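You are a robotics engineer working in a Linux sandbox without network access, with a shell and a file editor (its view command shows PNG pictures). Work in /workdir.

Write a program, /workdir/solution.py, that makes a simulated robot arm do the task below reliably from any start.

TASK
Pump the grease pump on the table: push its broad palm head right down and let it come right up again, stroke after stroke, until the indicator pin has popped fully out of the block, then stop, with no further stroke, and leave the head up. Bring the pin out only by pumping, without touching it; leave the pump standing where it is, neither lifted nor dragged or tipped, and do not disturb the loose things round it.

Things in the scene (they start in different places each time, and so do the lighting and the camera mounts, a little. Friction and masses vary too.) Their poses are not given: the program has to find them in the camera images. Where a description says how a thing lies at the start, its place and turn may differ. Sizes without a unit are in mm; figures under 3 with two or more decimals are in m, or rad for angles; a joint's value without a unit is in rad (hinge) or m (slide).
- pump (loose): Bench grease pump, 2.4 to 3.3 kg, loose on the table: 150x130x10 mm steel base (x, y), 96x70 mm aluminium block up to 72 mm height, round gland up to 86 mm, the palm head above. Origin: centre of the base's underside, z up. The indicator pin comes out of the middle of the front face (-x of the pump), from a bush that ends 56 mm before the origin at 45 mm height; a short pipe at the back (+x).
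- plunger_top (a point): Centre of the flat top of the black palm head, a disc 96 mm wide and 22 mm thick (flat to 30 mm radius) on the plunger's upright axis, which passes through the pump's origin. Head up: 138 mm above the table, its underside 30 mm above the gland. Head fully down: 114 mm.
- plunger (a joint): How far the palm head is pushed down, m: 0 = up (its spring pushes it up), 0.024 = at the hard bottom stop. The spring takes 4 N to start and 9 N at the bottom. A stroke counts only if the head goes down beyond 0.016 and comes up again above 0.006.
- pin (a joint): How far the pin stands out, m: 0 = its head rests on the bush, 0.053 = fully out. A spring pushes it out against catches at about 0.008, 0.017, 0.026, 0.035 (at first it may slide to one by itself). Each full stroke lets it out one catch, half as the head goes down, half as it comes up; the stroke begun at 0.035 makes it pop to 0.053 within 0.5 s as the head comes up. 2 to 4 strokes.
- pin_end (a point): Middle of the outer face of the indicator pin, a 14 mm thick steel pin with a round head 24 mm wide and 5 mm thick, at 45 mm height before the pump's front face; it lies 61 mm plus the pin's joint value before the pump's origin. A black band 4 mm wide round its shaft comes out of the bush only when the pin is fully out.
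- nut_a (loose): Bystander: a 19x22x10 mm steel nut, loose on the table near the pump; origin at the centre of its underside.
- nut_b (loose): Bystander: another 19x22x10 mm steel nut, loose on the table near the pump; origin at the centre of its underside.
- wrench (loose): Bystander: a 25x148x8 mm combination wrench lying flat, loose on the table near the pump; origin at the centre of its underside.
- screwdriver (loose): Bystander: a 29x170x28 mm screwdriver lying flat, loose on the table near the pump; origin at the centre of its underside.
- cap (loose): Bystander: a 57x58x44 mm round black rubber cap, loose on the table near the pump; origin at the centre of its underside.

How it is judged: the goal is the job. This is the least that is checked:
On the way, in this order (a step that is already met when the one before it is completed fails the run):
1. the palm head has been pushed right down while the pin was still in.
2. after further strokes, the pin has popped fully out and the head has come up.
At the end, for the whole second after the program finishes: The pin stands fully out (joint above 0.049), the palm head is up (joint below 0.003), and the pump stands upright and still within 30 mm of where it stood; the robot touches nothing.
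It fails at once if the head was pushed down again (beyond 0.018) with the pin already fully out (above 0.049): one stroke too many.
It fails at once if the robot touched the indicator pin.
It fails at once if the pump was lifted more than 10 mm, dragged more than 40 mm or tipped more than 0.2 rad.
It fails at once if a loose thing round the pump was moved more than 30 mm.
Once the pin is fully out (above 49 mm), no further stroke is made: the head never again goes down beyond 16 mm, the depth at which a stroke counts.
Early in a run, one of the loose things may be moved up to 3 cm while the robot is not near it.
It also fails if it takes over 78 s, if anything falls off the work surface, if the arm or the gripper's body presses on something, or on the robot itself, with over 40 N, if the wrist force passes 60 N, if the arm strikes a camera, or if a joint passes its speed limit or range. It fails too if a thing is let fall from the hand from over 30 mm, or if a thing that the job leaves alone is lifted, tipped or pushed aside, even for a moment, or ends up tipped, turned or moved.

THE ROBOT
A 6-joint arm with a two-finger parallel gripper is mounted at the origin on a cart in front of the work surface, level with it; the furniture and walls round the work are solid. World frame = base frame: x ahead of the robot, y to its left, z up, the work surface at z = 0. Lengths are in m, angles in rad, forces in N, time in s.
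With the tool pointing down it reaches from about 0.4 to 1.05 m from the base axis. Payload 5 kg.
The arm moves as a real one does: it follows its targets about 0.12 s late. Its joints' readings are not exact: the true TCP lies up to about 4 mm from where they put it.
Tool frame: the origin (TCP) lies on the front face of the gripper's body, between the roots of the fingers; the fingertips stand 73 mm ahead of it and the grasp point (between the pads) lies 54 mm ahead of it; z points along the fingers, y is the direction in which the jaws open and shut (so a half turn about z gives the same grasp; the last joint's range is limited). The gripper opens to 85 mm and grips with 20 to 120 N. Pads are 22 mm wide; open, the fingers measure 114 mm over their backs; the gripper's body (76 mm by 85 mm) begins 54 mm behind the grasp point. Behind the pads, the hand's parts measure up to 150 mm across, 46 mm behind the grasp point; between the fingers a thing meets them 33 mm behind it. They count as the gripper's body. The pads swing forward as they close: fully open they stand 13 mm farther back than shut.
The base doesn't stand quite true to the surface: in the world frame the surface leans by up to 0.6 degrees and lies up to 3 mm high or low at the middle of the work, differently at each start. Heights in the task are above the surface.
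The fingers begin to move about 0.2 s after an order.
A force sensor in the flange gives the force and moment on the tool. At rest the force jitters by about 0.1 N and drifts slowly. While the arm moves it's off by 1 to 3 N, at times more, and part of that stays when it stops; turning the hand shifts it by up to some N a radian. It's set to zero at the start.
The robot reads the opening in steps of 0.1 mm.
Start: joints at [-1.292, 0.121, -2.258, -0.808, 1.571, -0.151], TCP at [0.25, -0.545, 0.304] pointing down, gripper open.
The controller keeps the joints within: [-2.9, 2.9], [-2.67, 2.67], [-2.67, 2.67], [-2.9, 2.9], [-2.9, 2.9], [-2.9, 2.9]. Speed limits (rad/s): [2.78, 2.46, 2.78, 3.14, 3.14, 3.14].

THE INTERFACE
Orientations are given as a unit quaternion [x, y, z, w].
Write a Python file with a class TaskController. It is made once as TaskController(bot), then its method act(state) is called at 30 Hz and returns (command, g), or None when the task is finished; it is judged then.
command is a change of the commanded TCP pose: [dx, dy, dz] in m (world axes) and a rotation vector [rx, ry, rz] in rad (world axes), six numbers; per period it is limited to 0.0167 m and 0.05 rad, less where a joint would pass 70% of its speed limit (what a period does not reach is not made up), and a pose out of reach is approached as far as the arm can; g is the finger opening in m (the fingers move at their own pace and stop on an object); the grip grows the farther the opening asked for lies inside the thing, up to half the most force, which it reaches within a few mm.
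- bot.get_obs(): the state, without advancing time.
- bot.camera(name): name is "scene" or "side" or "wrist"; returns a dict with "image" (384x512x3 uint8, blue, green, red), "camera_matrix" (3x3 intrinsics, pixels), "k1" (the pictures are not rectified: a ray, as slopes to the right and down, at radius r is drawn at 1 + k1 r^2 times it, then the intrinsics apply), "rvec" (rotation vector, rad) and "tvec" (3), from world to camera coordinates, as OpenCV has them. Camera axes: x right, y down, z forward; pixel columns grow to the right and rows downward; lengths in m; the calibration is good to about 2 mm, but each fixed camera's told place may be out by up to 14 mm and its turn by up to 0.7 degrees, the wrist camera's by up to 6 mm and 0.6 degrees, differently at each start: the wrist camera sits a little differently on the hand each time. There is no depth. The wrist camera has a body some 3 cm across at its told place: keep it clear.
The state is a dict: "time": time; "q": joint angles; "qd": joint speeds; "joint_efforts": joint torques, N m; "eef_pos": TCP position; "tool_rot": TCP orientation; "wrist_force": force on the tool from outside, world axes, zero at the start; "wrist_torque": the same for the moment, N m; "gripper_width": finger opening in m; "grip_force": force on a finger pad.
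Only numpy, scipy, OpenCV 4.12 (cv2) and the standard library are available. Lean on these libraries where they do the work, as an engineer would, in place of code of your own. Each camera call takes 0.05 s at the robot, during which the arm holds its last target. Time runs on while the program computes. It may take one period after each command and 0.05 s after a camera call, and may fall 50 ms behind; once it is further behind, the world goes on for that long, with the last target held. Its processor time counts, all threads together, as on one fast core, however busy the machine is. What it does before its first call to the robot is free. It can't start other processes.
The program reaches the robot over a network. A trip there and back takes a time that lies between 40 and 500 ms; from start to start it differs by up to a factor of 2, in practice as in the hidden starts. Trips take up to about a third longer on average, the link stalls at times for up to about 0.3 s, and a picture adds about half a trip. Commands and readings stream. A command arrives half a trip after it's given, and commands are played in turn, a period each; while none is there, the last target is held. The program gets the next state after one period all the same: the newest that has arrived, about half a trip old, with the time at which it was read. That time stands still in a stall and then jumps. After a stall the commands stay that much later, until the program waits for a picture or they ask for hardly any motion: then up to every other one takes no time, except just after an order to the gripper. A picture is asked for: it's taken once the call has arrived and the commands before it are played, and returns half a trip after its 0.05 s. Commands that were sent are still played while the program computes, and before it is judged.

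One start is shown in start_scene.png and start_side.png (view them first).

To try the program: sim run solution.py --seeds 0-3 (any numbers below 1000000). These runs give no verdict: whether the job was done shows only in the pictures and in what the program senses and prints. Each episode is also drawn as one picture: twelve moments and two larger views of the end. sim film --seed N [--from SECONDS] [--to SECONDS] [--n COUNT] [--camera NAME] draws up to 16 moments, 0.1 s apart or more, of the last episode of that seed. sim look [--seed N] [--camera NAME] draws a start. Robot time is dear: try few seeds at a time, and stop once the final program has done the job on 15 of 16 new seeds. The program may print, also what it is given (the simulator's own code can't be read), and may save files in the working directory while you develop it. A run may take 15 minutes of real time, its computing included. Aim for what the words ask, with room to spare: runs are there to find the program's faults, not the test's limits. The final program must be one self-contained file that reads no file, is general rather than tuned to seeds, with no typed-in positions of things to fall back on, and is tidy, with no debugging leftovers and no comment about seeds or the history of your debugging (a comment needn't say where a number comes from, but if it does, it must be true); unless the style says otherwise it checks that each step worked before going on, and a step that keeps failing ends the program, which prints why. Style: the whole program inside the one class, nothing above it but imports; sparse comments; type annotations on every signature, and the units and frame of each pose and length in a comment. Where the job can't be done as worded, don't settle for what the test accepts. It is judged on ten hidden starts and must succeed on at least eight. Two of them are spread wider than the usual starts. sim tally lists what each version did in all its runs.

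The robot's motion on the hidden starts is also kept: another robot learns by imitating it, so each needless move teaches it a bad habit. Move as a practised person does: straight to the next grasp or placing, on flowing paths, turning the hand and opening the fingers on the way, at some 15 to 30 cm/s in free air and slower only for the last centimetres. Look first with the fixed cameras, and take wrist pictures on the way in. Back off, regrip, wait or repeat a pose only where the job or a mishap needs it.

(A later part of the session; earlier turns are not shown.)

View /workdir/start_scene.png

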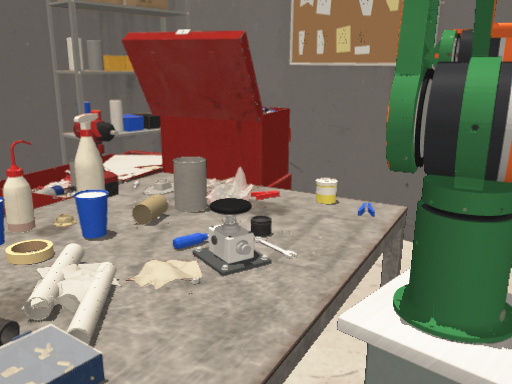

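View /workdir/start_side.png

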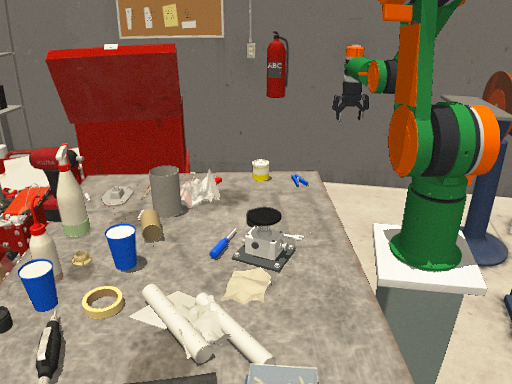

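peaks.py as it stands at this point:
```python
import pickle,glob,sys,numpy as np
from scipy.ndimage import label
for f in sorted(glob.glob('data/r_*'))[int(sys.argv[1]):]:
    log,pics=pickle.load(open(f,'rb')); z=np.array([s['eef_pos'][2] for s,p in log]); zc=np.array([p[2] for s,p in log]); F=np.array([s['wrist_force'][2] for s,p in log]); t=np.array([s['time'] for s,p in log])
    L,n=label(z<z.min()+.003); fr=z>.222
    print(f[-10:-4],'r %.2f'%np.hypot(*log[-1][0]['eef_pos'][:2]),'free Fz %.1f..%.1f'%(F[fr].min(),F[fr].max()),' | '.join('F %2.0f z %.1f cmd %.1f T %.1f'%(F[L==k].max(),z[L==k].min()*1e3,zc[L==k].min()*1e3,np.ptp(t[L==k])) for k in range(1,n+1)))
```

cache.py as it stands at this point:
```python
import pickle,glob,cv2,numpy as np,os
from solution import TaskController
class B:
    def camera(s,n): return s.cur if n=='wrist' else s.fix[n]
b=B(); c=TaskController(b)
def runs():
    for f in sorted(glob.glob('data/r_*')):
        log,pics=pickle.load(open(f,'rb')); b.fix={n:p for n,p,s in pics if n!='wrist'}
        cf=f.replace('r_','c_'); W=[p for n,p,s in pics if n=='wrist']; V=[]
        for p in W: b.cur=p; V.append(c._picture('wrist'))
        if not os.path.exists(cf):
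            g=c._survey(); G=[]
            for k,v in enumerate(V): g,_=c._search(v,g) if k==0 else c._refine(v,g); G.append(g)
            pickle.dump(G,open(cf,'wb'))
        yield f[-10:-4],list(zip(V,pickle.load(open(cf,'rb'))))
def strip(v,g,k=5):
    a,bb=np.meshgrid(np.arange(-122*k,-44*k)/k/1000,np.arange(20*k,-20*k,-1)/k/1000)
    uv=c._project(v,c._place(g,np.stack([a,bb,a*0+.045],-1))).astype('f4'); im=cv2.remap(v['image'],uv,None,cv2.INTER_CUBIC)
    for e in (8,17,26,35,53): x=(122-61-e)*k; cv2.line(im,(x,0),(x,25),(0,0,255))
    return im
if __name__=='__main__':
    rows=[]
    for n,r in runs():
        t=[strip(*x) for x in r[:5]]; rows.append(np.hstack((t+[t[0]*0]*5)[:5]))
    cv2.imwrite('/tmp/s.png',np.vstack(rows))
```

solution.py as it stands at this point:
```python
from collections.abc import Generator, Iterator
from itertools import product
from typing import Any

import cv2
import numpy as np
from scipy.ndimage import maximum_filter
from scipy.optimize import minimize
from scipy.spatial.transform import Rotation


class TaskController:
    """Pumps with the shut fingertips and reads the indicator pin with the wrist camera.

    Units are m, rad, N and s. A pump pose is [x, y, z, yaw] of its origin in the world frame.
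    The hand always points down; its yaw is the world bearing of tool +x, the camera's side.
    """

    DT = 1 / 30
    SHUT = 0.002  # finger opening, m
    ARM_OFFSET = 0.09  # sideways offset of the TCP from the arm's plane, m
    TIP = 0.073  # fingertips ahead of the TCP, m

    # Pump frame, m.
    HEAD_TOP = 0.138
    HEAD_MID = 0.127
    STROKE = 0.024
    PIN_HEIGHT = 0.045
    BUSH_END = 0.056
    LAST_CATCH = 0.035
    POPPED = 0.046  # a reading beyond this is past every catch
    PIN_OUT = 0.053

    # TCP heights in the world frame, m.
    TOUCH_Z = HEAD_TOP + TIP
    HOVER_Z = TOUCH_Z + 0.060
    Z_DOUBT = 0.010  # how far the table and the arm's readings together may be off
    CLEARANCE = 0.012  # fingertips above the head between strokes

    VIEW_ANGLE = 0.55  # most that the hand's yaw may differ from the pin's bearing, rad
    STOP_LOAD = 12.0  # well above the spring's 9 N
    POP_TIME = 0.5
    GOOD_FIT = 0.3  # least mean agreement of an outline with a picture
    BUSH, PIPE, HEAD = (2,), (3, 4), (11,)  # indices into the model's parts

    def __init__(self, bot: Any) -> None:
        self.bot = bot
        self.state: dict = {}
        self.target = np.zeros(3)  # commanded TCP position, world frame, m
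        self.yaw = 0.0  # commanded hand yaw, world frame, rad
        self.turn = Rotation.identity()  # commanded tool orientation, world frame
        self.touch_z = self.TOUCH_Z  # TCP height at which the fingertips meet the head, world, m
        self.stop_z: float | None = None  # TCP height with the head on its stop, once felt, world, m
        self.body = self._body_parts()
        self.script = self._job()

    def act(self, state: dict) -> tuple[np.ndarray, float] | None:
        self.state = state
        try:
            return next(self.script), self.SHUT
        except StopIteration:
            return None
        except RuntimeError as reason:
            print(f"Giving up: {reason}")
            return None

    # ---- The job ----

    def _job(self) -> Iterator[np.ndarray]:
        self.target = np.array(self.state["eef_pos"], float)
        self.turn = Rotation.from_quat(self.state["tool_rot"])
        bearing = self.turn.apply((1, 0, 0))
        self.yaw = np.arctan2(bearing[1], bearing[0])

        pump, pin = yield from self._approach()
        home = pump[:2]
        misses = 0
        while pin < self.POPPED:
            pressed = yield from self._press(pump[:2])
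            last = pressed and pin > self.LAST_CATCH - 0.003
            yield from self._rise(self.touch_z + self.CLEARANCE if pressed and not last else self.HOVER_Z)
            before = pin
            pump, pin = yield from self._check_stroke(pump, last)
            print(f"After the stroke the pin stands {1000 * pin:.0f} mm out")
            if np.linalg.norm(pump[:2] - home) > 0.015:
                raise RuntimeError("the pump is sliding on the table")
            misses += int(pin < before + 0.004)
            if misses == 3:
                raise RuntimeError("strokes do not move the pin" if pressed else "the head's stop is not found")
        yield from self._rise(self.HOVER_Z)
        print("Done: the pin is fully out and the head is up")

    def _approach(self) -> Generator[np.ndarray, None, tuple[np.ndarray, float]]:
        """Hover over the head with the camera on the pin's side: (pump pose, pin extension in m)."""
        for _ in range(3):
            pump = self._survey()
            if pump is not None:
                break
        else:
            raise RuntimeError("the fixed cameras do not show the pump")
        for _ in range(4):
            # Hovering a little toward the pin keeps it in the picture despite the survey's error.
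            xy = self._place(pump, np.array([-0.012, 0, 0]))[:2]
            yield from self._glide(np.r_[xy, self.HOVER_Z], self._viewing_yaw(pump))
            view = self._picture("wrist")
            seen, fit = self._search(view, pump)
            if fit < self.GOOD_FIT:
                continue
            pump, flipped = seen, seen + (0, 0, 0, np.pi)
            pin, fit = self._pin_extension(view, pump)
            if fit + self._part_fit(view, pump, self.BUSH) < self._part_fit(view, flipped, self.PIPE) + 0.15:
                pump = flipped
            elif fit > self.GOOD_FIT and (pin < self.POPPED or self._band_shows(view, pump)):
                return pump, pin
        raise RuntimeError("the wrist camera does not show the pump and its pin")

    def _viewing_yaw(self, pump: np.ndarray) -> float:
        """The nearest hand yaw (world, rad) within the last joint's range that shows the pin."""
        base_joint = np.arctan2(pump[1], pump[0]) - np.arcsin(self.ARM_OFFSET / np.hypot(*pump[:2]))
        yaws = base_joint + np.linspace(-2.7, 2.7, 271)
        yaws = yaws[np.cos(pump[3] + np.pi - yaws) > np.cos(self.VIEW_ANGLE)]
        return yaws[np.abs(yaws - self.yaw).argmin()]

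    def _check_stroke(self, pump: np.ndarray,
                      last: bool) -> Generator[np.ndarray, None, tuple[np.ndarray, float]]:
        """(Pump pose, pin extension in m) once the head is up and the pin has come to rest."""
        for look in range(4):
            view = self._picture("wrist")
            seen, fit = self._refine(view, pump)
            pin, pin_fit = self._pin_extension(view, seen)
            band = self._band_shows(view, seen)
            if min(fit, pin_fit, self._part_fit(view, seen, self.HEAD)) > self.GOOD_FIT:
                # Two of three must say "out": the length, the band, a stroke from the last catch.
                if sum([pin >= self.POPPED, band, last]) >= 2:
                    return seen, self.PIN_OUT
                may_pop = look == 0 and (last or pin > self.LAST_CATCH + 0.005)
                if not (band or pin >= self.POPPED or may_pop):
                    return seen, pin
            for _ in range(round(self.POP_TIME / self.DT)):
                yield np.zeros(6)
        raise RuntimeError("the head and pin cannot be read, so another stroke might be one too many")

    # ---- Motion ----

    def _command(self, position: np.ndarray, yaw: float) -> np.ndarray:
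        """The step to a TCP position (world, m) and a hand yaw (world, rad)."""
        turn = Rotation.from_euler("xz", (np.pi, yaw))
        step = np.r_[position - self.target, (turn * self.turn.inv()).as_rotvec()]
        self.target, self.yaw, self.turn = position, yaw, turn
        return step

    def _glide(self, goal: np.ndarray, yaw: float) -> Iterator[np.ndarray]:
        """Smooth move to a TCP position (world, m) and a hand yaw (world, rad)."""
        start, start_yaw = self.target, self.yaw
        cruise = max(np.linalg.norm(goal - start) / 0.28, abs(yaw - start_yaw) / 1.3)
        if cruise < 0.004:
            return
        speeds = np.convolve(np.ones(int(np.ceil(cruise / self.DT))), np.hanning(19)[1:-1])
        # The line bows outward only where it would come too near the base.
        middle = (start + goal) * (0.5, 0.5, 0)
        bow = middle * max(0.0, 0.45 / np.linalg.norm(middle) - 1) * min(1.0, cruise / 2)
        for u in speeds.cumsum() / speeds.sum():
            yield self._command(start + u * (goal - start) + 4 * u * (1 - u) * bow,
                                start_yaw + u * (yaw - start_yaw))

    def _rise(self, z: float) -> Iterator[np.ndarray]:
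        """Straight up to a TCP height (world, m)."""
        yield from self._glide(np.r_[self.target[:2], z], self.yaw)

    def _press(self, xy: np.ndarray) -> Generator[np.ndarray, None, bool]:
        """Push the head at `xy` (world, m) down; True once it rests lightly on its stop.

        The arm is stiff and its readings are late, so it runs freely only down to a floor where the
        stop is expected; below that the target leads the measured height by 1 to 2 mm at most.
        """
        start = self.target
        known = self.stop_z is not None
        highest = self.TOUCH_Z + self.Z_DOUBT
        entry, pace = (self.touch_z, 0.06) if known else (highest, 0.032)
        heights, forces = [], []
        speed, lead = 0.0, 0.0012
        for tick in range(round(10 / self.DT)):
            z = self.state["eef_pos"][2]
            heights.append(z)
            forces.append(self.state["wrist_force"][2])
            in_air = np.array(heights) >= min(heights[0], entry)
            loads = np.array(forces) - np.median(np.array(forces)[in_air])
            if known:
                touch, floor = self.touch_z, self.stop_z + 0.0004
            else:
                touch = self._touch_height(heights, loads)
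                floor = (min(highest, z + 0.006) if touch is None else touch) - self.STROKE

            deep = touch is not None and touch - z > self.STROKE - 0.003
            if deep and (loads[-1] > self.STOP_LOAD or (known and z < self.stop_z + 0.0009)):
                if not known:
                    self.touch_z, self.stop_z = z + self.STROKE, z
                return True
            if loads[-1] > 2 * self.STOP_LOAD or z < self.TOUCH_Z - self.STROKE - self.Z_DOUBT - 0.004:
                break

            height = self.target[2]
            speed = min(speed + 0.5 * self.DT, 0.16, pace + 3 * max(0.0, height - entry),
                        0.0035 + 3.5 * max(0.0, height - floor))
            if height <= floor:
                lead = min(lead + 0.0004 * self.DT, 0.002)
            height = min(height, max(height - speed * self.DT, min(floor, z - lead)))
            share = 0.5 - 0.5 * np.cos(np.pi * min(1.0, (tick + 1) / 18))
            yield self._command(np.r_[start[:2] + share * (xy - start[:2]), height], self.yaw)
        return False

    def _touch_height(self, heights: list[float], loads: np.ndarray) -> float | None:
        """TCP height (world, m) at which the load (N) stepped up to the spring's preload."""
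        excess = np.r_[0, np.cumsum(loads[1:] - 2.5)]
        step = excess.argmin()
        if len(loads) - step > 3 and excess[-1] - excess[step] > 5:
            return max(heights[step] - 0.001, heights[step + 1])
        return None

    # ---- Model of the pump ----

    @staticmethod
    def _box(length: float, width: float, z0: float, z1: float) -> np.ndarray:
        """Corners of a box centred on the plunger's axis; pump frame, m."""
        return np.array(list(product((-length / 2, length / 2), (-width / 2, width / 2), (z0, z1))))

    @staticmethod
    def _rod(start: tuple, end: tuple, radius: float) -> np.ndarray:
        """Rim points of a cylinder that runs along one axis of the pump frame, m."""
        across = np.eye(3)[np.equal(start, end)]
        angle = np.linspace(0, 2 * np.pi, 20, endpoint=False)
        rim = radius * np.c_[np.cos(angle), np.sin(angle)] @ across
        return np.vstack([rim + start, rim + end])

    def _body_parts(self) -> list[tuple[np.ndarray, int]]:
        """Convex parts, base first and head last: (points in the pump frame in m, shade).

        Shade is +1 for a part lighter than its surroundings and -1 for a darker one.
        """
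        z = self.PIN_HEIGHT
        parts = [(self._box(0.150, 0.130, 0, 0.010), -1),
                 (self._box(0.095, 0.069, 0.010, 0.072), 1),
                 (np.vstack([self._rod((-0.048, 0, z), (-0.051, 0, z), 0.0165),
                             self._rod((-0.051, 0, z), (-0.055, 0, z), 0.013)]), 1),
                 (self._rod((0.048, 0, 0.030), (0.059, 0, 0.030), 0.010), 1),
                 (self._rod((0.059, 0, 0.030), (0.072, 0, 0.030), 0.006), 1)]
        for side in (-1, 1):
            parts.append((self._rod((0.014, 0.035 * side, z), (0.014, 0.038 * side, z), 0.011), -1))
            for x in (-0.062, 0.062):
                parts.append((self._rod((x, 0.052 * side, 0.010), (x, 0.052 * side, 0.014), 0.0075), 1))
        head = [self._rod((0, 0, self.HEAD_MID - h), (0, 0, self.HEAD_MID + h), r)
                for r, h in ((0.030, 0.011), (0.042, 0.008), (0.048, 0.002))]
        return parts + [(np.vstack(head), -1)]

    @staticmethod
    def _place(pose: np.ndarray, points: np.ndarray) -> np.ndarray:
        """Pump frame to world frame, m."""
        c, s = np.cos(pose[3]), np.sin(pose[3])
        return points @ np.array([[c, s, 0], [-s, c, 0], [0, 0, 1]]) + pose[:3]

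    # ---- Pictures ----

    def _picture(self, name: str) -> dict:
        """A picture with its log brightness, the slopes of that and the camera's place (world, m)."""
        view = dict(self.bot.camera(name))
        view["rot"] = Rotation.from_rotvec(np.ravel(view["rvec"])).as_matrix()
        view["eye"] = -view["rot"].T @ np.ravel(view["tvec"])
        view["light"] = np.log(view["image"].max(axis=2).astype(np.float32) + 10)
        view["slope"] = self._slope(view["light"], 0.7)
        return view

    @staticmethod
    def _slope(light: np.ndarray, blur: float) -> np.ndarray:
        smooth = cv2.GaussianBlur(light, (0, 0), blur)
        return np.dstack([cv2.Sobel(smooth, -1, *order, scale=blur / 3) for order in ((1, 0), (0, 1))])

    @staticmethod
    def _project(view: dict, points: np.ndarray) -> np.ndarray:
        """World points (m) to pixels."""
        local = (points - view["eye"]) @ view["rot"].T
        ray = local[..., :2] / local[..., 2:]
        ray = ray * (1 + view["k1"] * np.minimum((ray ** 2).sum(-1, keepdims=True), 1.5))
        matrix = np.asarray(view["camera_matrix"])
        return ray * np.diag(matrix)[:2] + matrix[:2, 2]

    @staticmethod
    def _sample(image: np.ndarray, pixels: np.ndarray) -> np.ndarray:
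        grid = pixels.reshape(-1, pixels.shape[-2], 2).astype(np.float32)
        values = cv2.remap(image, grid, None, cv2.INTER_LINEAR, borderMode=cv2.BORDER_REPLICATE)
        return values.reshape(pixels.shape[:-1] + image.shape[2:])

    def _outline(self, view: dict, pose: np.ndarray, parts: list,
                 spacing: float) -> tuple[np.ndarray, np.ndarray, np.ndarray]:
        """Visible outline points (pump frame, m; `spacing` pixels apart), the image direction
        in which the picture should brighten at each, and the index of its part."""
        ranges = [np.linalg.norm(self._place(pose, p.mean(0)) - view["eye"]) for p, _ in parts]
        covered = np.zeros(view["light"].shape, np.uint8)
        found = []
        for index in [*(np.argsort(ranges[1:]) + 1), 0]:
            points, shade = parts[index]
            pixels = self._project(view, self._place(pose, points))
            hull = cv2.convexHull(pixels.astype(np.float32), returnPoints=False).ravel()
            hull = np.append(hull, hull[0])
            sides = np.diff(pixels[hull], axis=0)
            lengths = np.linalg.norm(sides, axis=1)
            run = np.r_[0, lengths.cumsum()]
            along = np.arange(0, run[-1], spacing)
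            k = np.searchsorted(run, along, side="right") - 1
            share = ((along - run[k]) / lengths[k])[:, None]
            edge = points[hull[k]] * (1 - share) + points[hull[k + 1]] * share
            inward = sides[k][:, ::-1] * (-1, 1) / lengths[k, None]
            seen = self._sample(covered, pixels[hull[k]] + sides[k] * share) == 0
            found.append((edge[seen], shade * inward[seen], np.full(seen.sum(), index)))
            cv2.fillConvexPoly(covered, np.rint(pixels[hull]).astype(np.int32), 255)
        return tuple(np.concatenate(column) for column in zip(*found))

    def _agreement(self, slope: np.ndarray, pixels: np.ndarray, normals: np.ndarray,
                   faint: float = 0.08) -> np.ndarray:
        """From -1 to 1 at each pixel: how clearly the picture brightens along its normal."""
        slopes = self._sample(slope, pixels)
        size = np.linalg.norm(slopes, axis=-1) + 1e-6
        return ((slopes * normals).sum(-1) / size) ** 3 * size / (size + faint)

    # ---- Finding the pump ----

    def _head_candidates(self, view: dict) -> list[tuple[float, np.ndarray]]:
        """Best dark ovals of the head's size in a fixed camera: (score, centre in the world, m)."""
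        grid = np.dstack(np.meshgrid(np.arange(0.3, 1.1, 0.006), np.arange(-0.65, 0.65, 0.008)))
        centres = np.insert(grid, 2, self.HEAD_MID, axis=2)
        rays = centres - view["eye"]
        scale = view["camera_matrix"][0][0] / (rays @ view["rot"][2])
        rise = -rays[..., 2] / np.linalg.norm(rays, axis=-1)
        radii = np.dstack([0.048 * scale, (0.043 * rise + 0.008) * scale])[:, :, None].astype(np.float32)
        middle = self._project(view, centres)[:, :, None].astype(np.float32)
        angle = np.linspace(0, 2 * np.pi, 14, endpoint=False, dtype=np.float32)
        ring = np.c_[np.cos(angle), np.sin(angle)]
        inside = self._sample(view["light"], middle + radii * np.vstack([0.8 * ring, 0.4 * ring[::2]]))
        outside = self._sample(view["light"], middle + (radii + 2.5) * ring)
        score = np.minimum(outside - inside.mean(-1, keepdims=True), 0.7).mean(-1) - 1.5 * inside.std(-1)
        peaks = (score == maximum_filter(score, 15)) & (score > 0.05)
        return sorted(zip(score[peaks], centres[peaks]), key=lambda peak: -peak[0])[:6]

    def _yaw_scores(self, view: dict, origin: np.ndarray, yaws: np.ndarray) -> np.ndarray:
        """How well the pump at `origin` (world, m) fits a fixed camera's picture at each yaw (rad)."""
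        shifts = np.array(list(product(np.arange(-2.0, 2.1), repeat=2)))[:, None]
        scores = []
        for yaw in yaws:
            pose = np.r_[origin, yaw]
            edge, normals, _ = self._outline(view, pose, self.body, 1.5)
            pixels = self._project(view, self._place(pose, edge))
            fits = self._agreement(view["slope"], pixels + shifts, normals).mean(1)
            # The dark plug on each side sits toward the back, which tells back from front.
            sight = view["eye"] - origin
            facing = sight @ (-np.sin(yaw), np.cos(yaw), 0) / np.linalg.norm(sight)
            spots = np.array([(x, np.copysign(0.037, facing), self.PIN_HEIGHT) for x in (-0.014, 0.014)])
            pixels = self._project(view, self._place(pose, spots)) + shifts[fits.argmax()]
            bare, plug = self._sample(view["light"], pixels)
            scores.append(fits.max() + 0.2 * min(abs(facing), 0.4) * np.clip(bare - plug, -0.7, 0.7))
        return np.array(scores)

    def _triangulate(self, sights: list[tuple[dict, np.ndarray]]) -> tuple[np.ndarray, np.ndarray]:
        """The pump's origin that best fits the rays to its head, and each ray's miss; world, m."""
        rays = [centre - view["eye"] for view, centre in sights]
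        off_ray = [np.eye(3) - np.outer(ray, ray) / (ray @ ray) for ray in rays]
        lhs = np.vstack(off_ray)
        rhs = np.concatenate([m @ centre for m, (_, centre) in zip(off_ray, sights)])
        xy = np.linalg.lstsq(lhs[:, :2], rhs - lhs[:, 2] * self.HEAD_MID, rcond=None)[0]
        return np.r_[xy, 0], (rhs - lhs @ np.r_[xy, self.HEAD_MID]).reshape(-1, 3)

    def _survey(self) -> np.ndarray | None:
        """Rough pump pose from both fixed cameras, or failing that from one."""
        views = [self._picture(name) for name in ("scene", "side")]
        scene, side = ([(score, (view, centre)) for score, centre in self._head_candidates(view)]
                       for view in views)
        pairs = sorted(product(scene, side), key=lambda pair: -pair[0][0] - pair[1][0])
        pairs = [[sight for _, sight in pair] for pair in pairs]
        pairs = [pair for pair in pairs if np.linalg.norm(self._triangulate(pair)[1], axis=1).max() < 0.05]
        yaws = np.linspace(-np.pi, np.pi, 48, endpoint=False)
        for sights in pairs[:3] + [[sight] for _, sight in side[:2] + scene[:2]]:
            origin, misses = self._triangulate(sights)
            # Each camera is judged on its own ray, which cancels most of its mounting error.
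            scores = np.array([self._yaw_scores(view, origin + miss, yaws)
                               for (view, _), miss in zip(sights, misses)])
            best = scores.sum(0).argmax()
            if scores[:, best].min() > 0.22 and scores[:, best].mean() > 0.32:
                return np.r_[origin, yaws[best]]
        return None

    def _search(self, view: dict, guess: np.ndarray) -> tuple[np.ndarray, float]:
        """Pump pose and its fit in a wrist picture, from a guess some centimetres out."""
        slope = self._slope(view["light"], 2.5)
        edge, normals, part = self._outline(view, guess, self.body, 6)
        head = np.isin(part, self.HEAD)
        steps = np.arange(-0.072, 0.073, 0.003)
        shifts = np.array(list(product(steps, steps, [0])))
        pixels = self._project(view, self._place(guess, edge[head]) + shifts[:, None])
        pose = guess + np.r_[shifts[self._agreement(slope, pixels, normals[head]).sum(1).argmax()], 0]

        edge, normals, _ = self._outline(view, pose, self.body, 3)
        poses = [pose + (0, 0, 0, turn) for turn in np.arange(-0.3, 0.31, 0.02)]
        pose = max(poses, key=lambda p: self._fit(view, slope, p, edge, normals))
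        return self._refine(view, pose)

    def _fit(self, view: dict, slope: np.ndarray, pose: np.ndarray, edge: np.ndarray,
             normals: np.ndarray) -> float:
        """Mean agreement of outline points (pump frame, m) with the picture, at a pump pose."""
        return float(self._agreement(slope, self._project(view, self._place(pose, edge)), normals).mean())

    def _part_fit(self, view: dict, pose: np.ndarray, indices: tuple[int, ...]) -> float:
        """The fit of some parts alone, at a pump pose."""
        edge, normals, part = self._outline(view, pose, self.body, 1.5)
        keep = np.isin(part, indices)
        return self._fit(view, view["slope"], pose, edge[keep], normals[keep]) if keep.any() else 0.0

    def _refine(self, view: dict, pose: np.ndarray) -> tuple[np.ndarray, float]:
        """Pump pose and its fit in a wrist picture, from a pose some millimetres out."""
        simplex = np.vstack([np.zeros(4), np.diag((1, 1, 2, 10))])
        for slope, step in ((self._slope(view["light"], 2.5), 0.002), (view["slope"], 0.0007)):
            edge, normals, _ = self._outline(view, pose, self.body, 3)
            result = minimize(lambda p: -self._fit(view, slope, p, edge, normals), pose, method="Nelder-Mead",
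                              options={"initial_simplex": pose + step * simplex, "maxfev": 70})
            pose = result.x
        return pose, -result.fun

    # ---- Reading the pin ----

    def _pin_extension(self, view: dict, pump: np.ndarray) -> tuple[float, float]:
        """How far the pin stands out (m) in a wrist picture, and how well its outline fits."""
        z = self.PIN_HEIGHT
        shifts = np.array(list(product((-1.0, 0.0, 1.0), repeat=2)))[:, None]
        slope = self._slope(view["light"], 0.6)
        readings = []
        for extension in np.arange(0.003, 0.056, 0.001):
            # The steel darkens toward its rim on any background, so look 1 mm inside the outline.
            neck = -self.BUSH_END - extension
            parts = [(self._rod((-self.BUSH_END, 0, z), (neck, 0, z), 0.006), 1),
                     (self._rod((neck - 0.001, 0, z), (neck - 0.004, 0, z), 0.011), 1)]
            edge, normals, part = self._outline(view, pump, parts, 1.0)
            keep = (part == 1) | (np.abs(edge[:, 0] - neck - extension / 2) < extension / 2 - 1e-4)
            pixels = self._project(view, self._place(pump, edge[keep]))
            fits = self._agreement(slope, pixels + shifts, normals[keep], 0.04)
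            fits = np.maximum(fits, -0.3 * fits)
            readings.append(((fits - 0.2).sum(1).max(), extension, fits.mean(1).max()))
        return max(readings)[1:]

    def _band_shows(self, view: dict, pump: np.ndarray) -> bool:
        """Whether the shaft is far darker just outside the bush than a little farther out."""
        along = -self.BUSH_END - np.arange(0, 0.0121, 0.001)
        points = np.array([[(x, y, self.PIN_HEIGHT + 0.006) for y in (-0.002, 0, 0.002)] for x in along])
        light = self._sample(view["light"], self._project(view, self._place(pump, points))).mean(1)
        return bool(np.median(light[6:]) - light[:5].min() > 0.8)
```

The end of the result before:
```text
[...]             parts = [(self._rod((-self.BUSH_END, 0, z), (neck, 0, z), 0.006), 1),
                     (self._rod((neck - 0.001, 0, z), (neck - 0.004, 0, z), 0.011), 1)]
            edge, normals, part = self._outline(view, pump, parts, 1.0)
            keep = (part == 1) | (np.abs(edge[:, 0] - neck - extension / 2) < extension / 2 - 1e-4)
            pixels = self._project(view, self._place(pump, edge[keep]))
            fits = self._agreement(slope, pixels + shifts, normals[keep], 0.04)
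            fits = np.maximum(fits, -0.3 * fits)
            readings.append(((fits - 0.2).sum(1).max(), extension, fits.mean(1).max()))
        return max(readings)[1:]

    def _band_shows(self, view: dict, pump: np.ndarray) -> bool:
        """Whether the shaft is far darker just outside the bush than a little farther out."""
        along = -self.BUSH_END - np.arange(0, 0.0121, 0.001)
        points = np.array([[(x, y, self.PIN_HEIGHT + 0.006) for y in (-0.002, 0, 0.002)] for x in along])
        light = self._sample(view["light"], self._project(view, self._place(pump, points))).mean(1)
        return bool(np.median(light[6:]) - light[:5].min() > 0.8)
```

```bash
cd /workdir; python3 - <<'E'
s=open('solution.py').read()
s=s.replace('''    def _slope(light: np.ndarray, blur: float) -> np.ndarray:
''','''    def _slope(light: np.ndarray, blur: float) -> np.ndarray:
        """Brightness gradient (right, down) over `blur` pixels."""
''').replace('''    def _sample(image: np.ndarray, pixels: np.ndarray) -> np.ndarray:
''','''    def _sample(image: np.ndarray, pixels: np.ndarray) -> np.ndarray:
        """Interpolated values at (column, row) pixels."""
''').replace("    STOP_LOAD = 12.0  # well above the spring's 9 N\n    POP_TIME = 0.5\n","    STOP_LOAD = 12.0  # N, above the spring's 9 N at the bottom\n    POP_TIME = 0.5  # s\n")
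open('solution.py','w').write(s)
E
cat solution.py wrap.py > dev.py; (cat dev.py; cat <<'E'
    def _survey(s):
        return super()._survey()+[0.02,-0.02,0,np.pi]
E
) > devflip.py
sim run dev.py --seeds 8; sim run dev.py --seeds 18; sim run devflip.py --seeds 3; python3 peaks.py 8
cat > tone.py <<'E'
from cache import *
import time
for f in sorted(glob.glob('data/r_*')):
    log,pics=pickle.load(open(f,'rb')); fix={n:p for n,p,s in pics if n!='wrist'}; o=[]
    for blank in (None,'scene','side'):
        b.fix={n:dict(p,image=p['image']*0+128) if n==blank else p for n,p in fix.items()}; g=c._survey()
        o.append(None if g is None else (np.round((g[:2]-log[-1][0]['eef_pos'][:2])*1e3).tolist(),round(float(g[3]),2)))
    print(o)
E
python3 tone.py
```

```text
seed 8: ran (15.82 s, 0.32 s of it while the program computed)
  peaks (forces smoothed over 0.04 s; joint_speed as a share of its limit): {'wrist_N': 33.15, 'joint_speed': 0.38}
  printed:
    After the stroke the pin stands 19 mm out
    After the stroke the pin stands 28 mm out
    After the stroke the pin stands 37 mm out
    After the stroke the pin stands 53 mm out
    Done: the pin is fully out and the head is up
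    id 1799215559117617990 stop 0.18427337365643542 q6 2.6970090412518863
seed 8 drawn, picture: /workdir/pics/film_13_8.png
1 run
seed 18: ran (11.36 s, 0.49 s of it while the program computed)
  peaks (forces smoothed over 0.04 s; joint_speed as a share of its limit): {'wrist_N': 29.18, 'joint_speed': 0.34}
  printed:
    After the stroke the pin stands 36 mm out
    After the stroke the pin stands 53 mm out
    Done: the pin is fully out and the head is up
    id 1799215589369010409 stop 0.18665469681235333 q6 -2.032365330756396
seed 18 drawn, picture: /workdir/pics/film_14_18.png
1 run
seed 3: ran (13.67 s, 0.35 s of it while the program computed)
  peaks (forces smoothed over 0.04 s; joint_speed as a share of its limit): {'wrist_N': 30.09, 'joint_speed': 0.41}
  printed:
    After the stroke the pin stands 37 mm out
    After the stroke the pin stands 53 mm out
    Done: the pin is fully out and the head is up
    id 1799215612063406869 stop 0.1816015799996386 q6 1.0600757379619703
seed 3 drawn, picture: /workdir/pics/film_15_3.png
1 run
617990 r 0.51 free Fz -1.8..1.7 F 23 z 184.2 cmd 183.0 T 1.2 | F 29 z 184.1 cmd 184.7 T 0.6 | F 33 z 184.1 cmd 184.7 T 0.8 | F 31 z 184.1 cmd 184.8 T 0.6
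010409 r 0.52 free Fz -1.0..2.3 F 16 z 186.6 cmd 185.5 T 0.8 | F 28 z 186.5 cmd 187.0 T 0.7
406869 r 0.58 free Fz -3.6..1.7 F 28 z 181.5 cmd 180.2 T 1.3 | F 22 z 181.5 cmd 181.8 T 0.7
[([2.0, 10.0], -1.96), ([0.0, 12.0], -1.96), ([18.0, -4.0], -1.96)]
[([4.0, 9.0], 1.83), ([2.0, 26.0], -1.31), ([20.0, -14.0], 1.7)]
[([13.0, -2.0], -1.05), ([9.0, -2.0], -1.05), ([39.0, -26.0], -1.05)]
[([23.0, -10.0], -1.31), ([24.0, -1.0], -1.31), ([18.0, -9.0], -1.31)]
[([-10.0, 17.0], 2.09), ([-6.0, 8.0], 2.09), None]
[([-10.0, 36.0], 1.83), ([-13.0, 19.0], 1.83), ([-1.0, 35.0], 1.83)]
[([5.0, 8.0], -2.36), ([2.0, 40.0], -2.36), ([38.0, -40.0], -2.23)]
[([12.0, -10.0], 0.92), ([8.0, -26.0], 0.92), ([26.0, -18.0], 0.92)]
[([6.0, -8.0], 0.0), ([-1.0, -32.0], 0.0), ([41.0, -24.0], 0.0)]
[([-7.0, 6.0], -0.65), ([-3.0, 19.0], -0.65), ([-21.0, 11.0], -0.65)]
[([14.0, -8.0], 0.92), ([14.0, -25.0], 0.92), ([8.0, 7.0], 0.92)]
```

```bash
cd /workdir; sim run solution.py --seeds 1000-1007 | grep -v -e printed -e drawn | sed 's/After the stroke the pin stands//; s/(forces.*limit)//'
cat > ends.py <<'E'
import sys,glob,cv2,numpy as np
T=[]
for s in range(int(sys.argv[1]),int(sys.argv[2])+1):
    im=cv2.resize(cv2.imread(glob.glob(f'pics/film_*_{s}.png')[-1])[675:],None,fx=.8,fy=.8); cv2.putText(im,str(s),(5,45),0,.8,(0,255,255),2); T.append(im)
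cv2.imwrite('/tmp/e.png',np.vstack([np.hstack(T[i:i+2]) for i in range(0,len(T),2)]))
E
python3 ends.py 1000 1007
```

View /tmp/e.png

```text
seed 1000: ran (15.32 s, 0.12 s of it while the program computed)
  peaks : {'wrist_N': 34.32, 'joint_speed': 0.36}
     18 mm out
     28 mm out
     37 mm out
     53 mm out
    Done: the pin is fully out and the head is up
seed 1001: ran (10.1 s, 0.17 s of it while the program computed)
  peaks : {'wrist_N': 34.38, 'joint_speed': 0.35}
     37 mm out
     53 mm out
    Done: the pin is fully out and the head is up
seed 1002: ran (13.75 s, 0.17 s of it while the program computed)
  peaks : {'wrist_N': 31.76, 'joint_speed': 0.32}
     18 mm out
     27 mm out
     36 mm out
     53 mm out
    Done: the pin is fully out and the head is up
seed 1003: ran (13.31 s, 0.19 s of it while the program computed)
  peaks : {'wrist_N': 37.91, 'joint_speed': 0.4}
     27 mm out
     37 mm out
     53 mm out
    Done: the pin is fully out and the head is up
seed 1004: ran (14.83 s, 0.33 s of it while the program computed)
  peaks : {'wrist_N': 35.93, 'joint_speed': 0.34}
     18 mm out
     28 mm out
     36 mm out
     53 mm out
    Done: the pin is fully out and the head is up
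seed 1005: ran (16.11 s, 0.25 s of it while the program computed)
  peaks : {'wrist_N': 26.78, 'joint_speed': 0.3}
     18 mm out
     28 mm out
     37 mm out
     53 mm out
    Done: the pin is fully out and the head is up
seed 1006: ran (11.98 s, 0.24 s of it while the program computed)
  peaks : {'wrist_N': 22.75, 'joint_speed': 0.45}
     27 mm out
     37 mm out
     53 mm out
    Done: the pin is fully out and the head is up
seed 1007: ran (11.47 s, 0.18 s of it while the program computed)
  peaks : {'wrist_N': 30.6, 'joint_speed': 0.38}
     37 mm out
     53 mm out
    Done: the pin is fully out and the head is up
8 run
```

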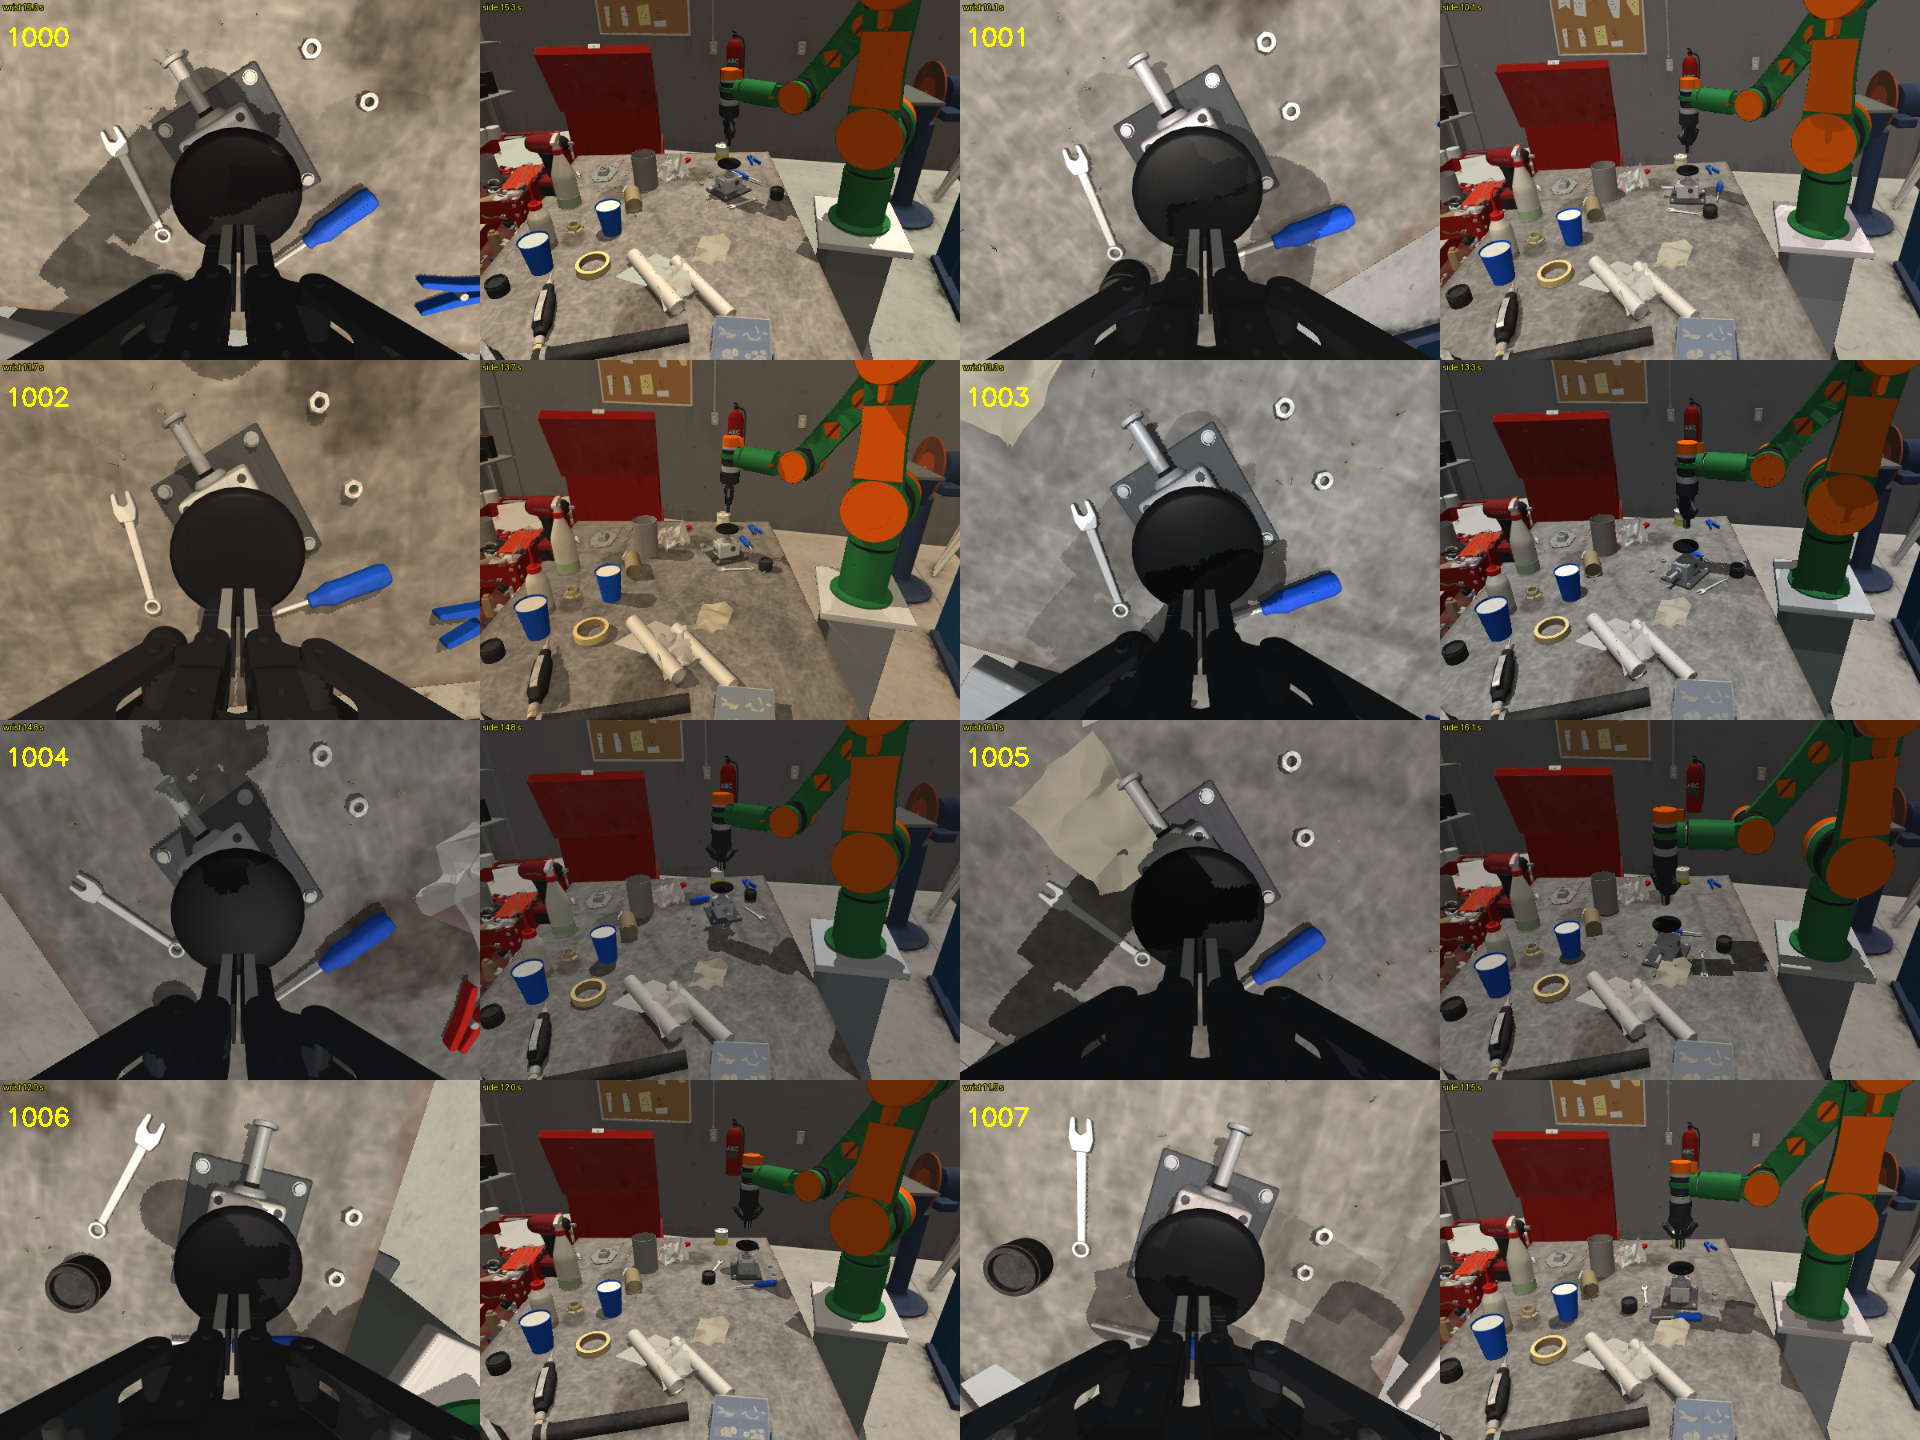

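```bash
cd /workdir; sim run solution.py --seeds 1008-1015 | grep -v -e printed -e drawn | sed 's/After the stroke the pin stands//; s/(forces.*limit)//'; python3 ends.py 1008 1015; sim tally
```

View /tmp/e.png

```text
seed 1008: ran (10.19 s, 0.21 s of it while the program computed)
  peaks : {'wrist_N': 23.78, 'joint_speed': 0.3}
     37 mm out
     53 mm out
    Done: the pin is fully out and the head is up
seed 1009: ran (12.52 s, 0.17 s of it while the program computed)
  peaks : {'wrist_N': 32.26, 'joint_speed': 0.31}
     28 mm out
     38 mm out
     53 mm out
    Done: the pin is fully out and the head is up
seed 1010: ran (15.52 s, 0.21 s of it while the program computed)
  peaks : {'wrist_N': 27.71, 'joint_speed': 0.38}
     18 mm out
     28 mm out
     36 mm out
     53 mm out
    Done: the pin is fully out and the head is up
seed 1011: ran (13.17 s, 0.26 s of it while the program computed)
  peaks : {'wrist_N': 25.47, 'joint_speed': 0.39}
     28 mm out
     37 mm out
     53 mm out
    Done: the pin is fully out and the head is up
seed 1012: ran (11.28 s, 0.24 s of it while the program computed)
  peaks : {'wrist_N': 18.21, 'joint_speed': 0.27}
     38 mm out
     53 mm out
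    Done: the pin is fully out and the head is up
seed 1013: ran (11.37 s, 0.9 s of it while the program computed)
  peaks : {'wrist_N': 25.61, 'joint_speed': 0.4}
     38 mm out
     53 mm out
    Done: the pin is fully out and the head is up
seed 1014: ran (10.94 s, 0.22 s of it while the program computed)
  peaks : {'wrist_N': 36.77, 'joint_speed': 0.42}
     37 mm out
     53 mm out
    Done: the pin is fully out and the head is up
seed 1015: ran (11.46 s, 0.17 s of it while the program computed)
  peaks : {'wrist_N': 24.72, 'joint_speed': 0.27}
     37 mm out
     53 mm out
    Done: the pin is fully out and the head is up
8 run
version 1, probe.py: 2 runs, on seeds 0-1; peak wrist force 0 N, highest fall 0 mm, largest shift of a thing to be left alone 0 mm
version 2, explore.py: 1 runs, on seeds 0; peak wrist force 61 N, highest fall 0 mm, largest shift of a thing to be left alone 1 mm
version 3, explore.py: 1 runs, on seeds 0; peak wrist force 58 N, highest fall 0 mm, largest shift of a thing to be left alone 1 mm
version 4, dev.py: 3 runs, on seeds 4-6; peak wrist force 29 N, highest fall 0 mm, largest shift of a thing to be left alone 0 mm
version 5, dev.py: 5 runs, on seeds 27-31; peak wrist force 34 N, highest fall 0 mm, largest shift of a thing to be left alone 0 mm
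version 6, dev.py: 2 runs, on seeds 8,18; peak wrist force 33 N, highest fall 0 mm, largest shift of a thing to be left alone 2 mm
version 7, devflip.py: 1 runs, on seeds 3; peak wrist force 30 N, highest fall 0 mm, largest shift of a thing to be left alone 0 mm
version 8, solution.py as it stands: 16 runs, on seeds 1000-1015; peak wrist force 38 N, highest fall 0 mm, largest shift of a thing to be left alone 2 mm
```

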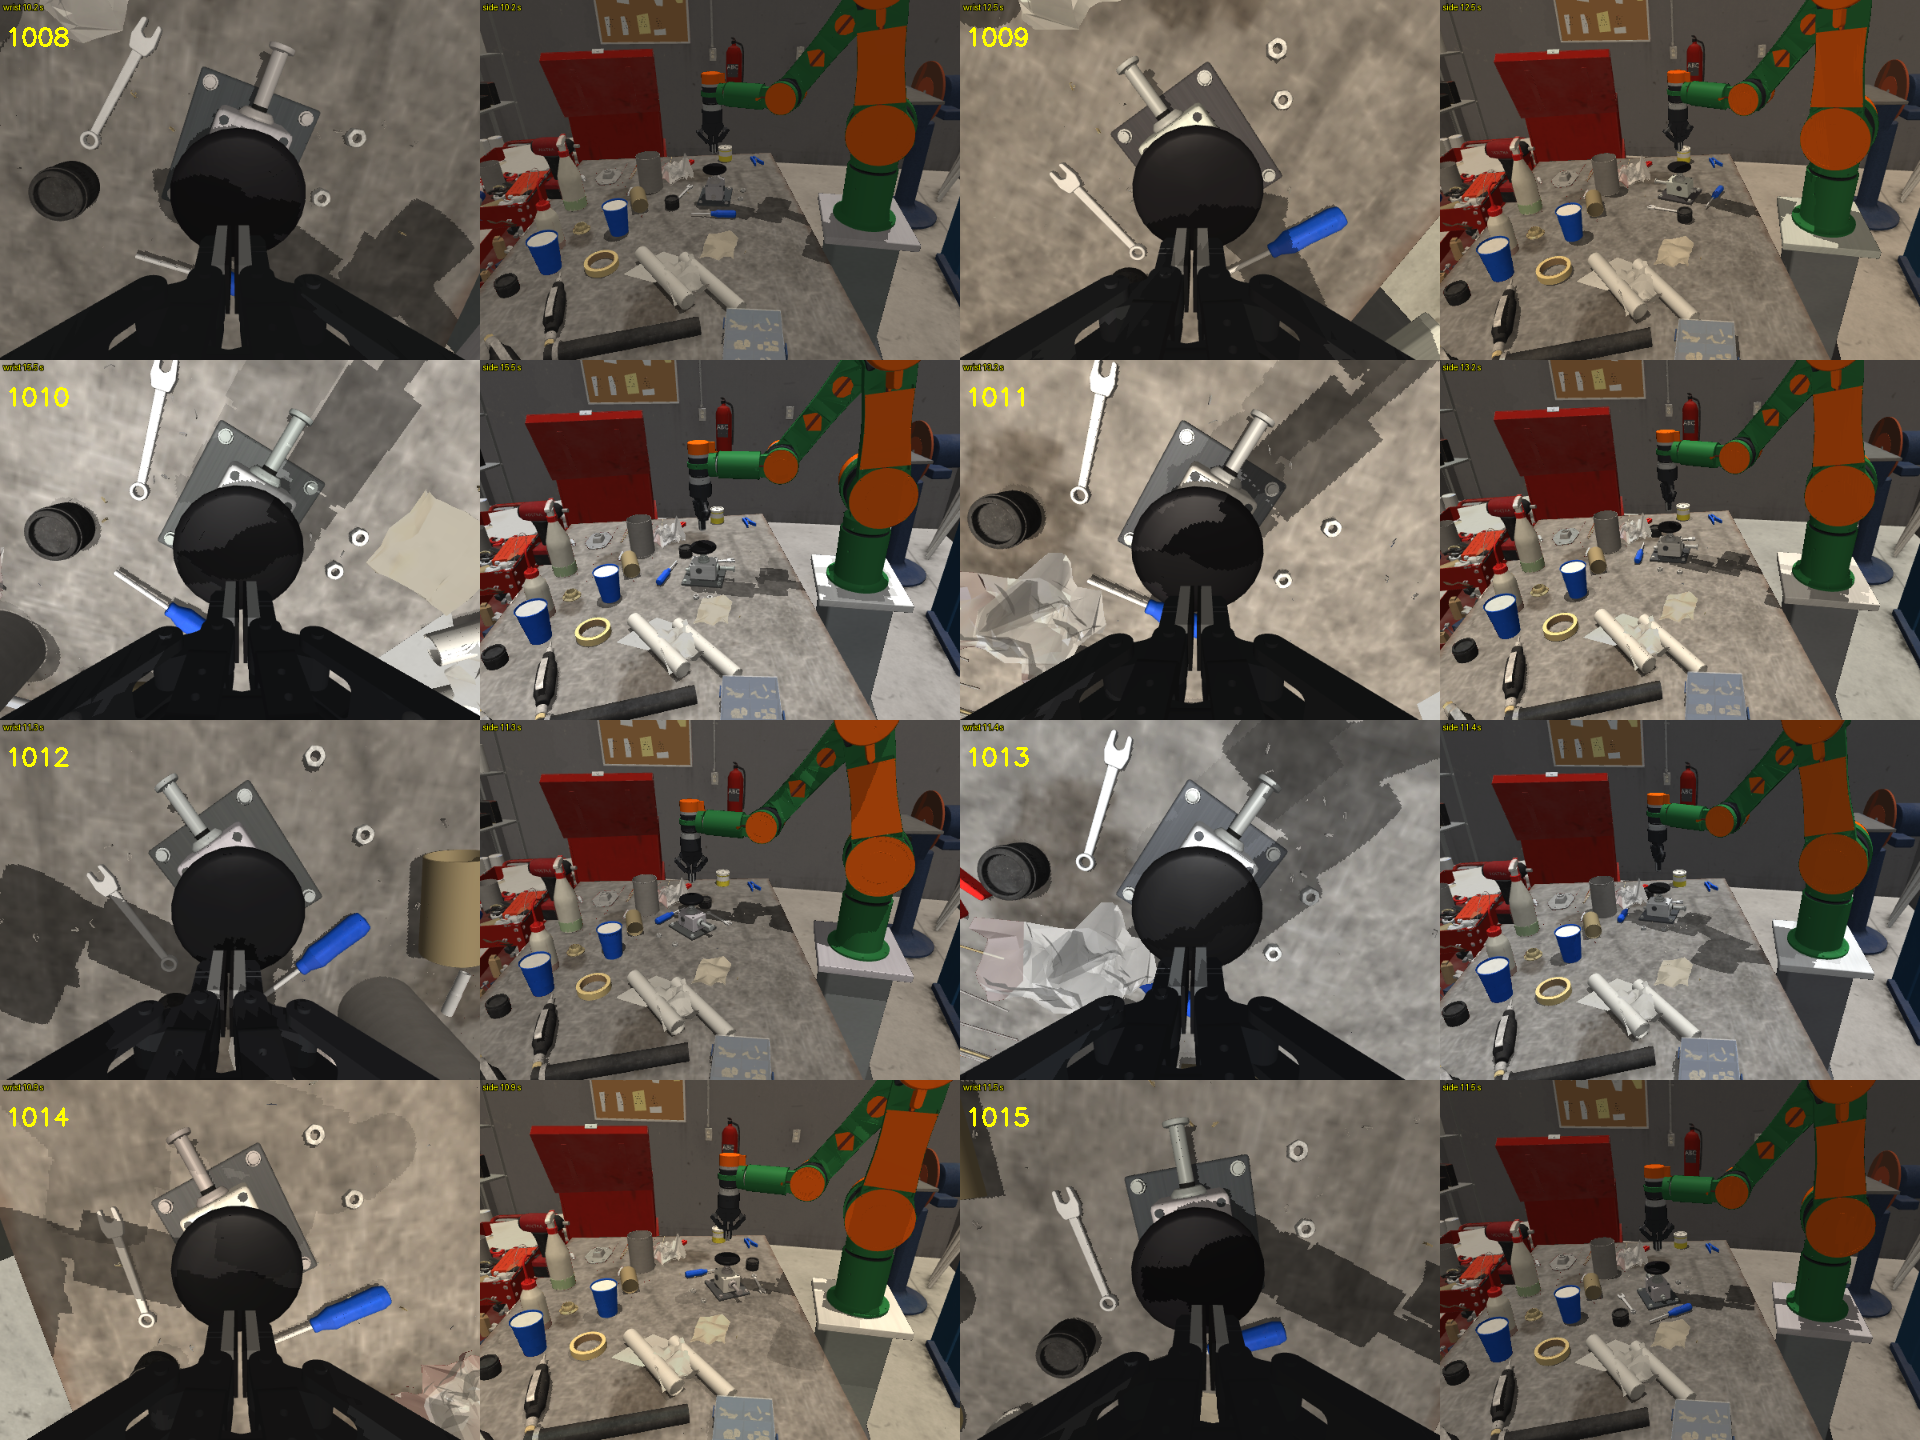

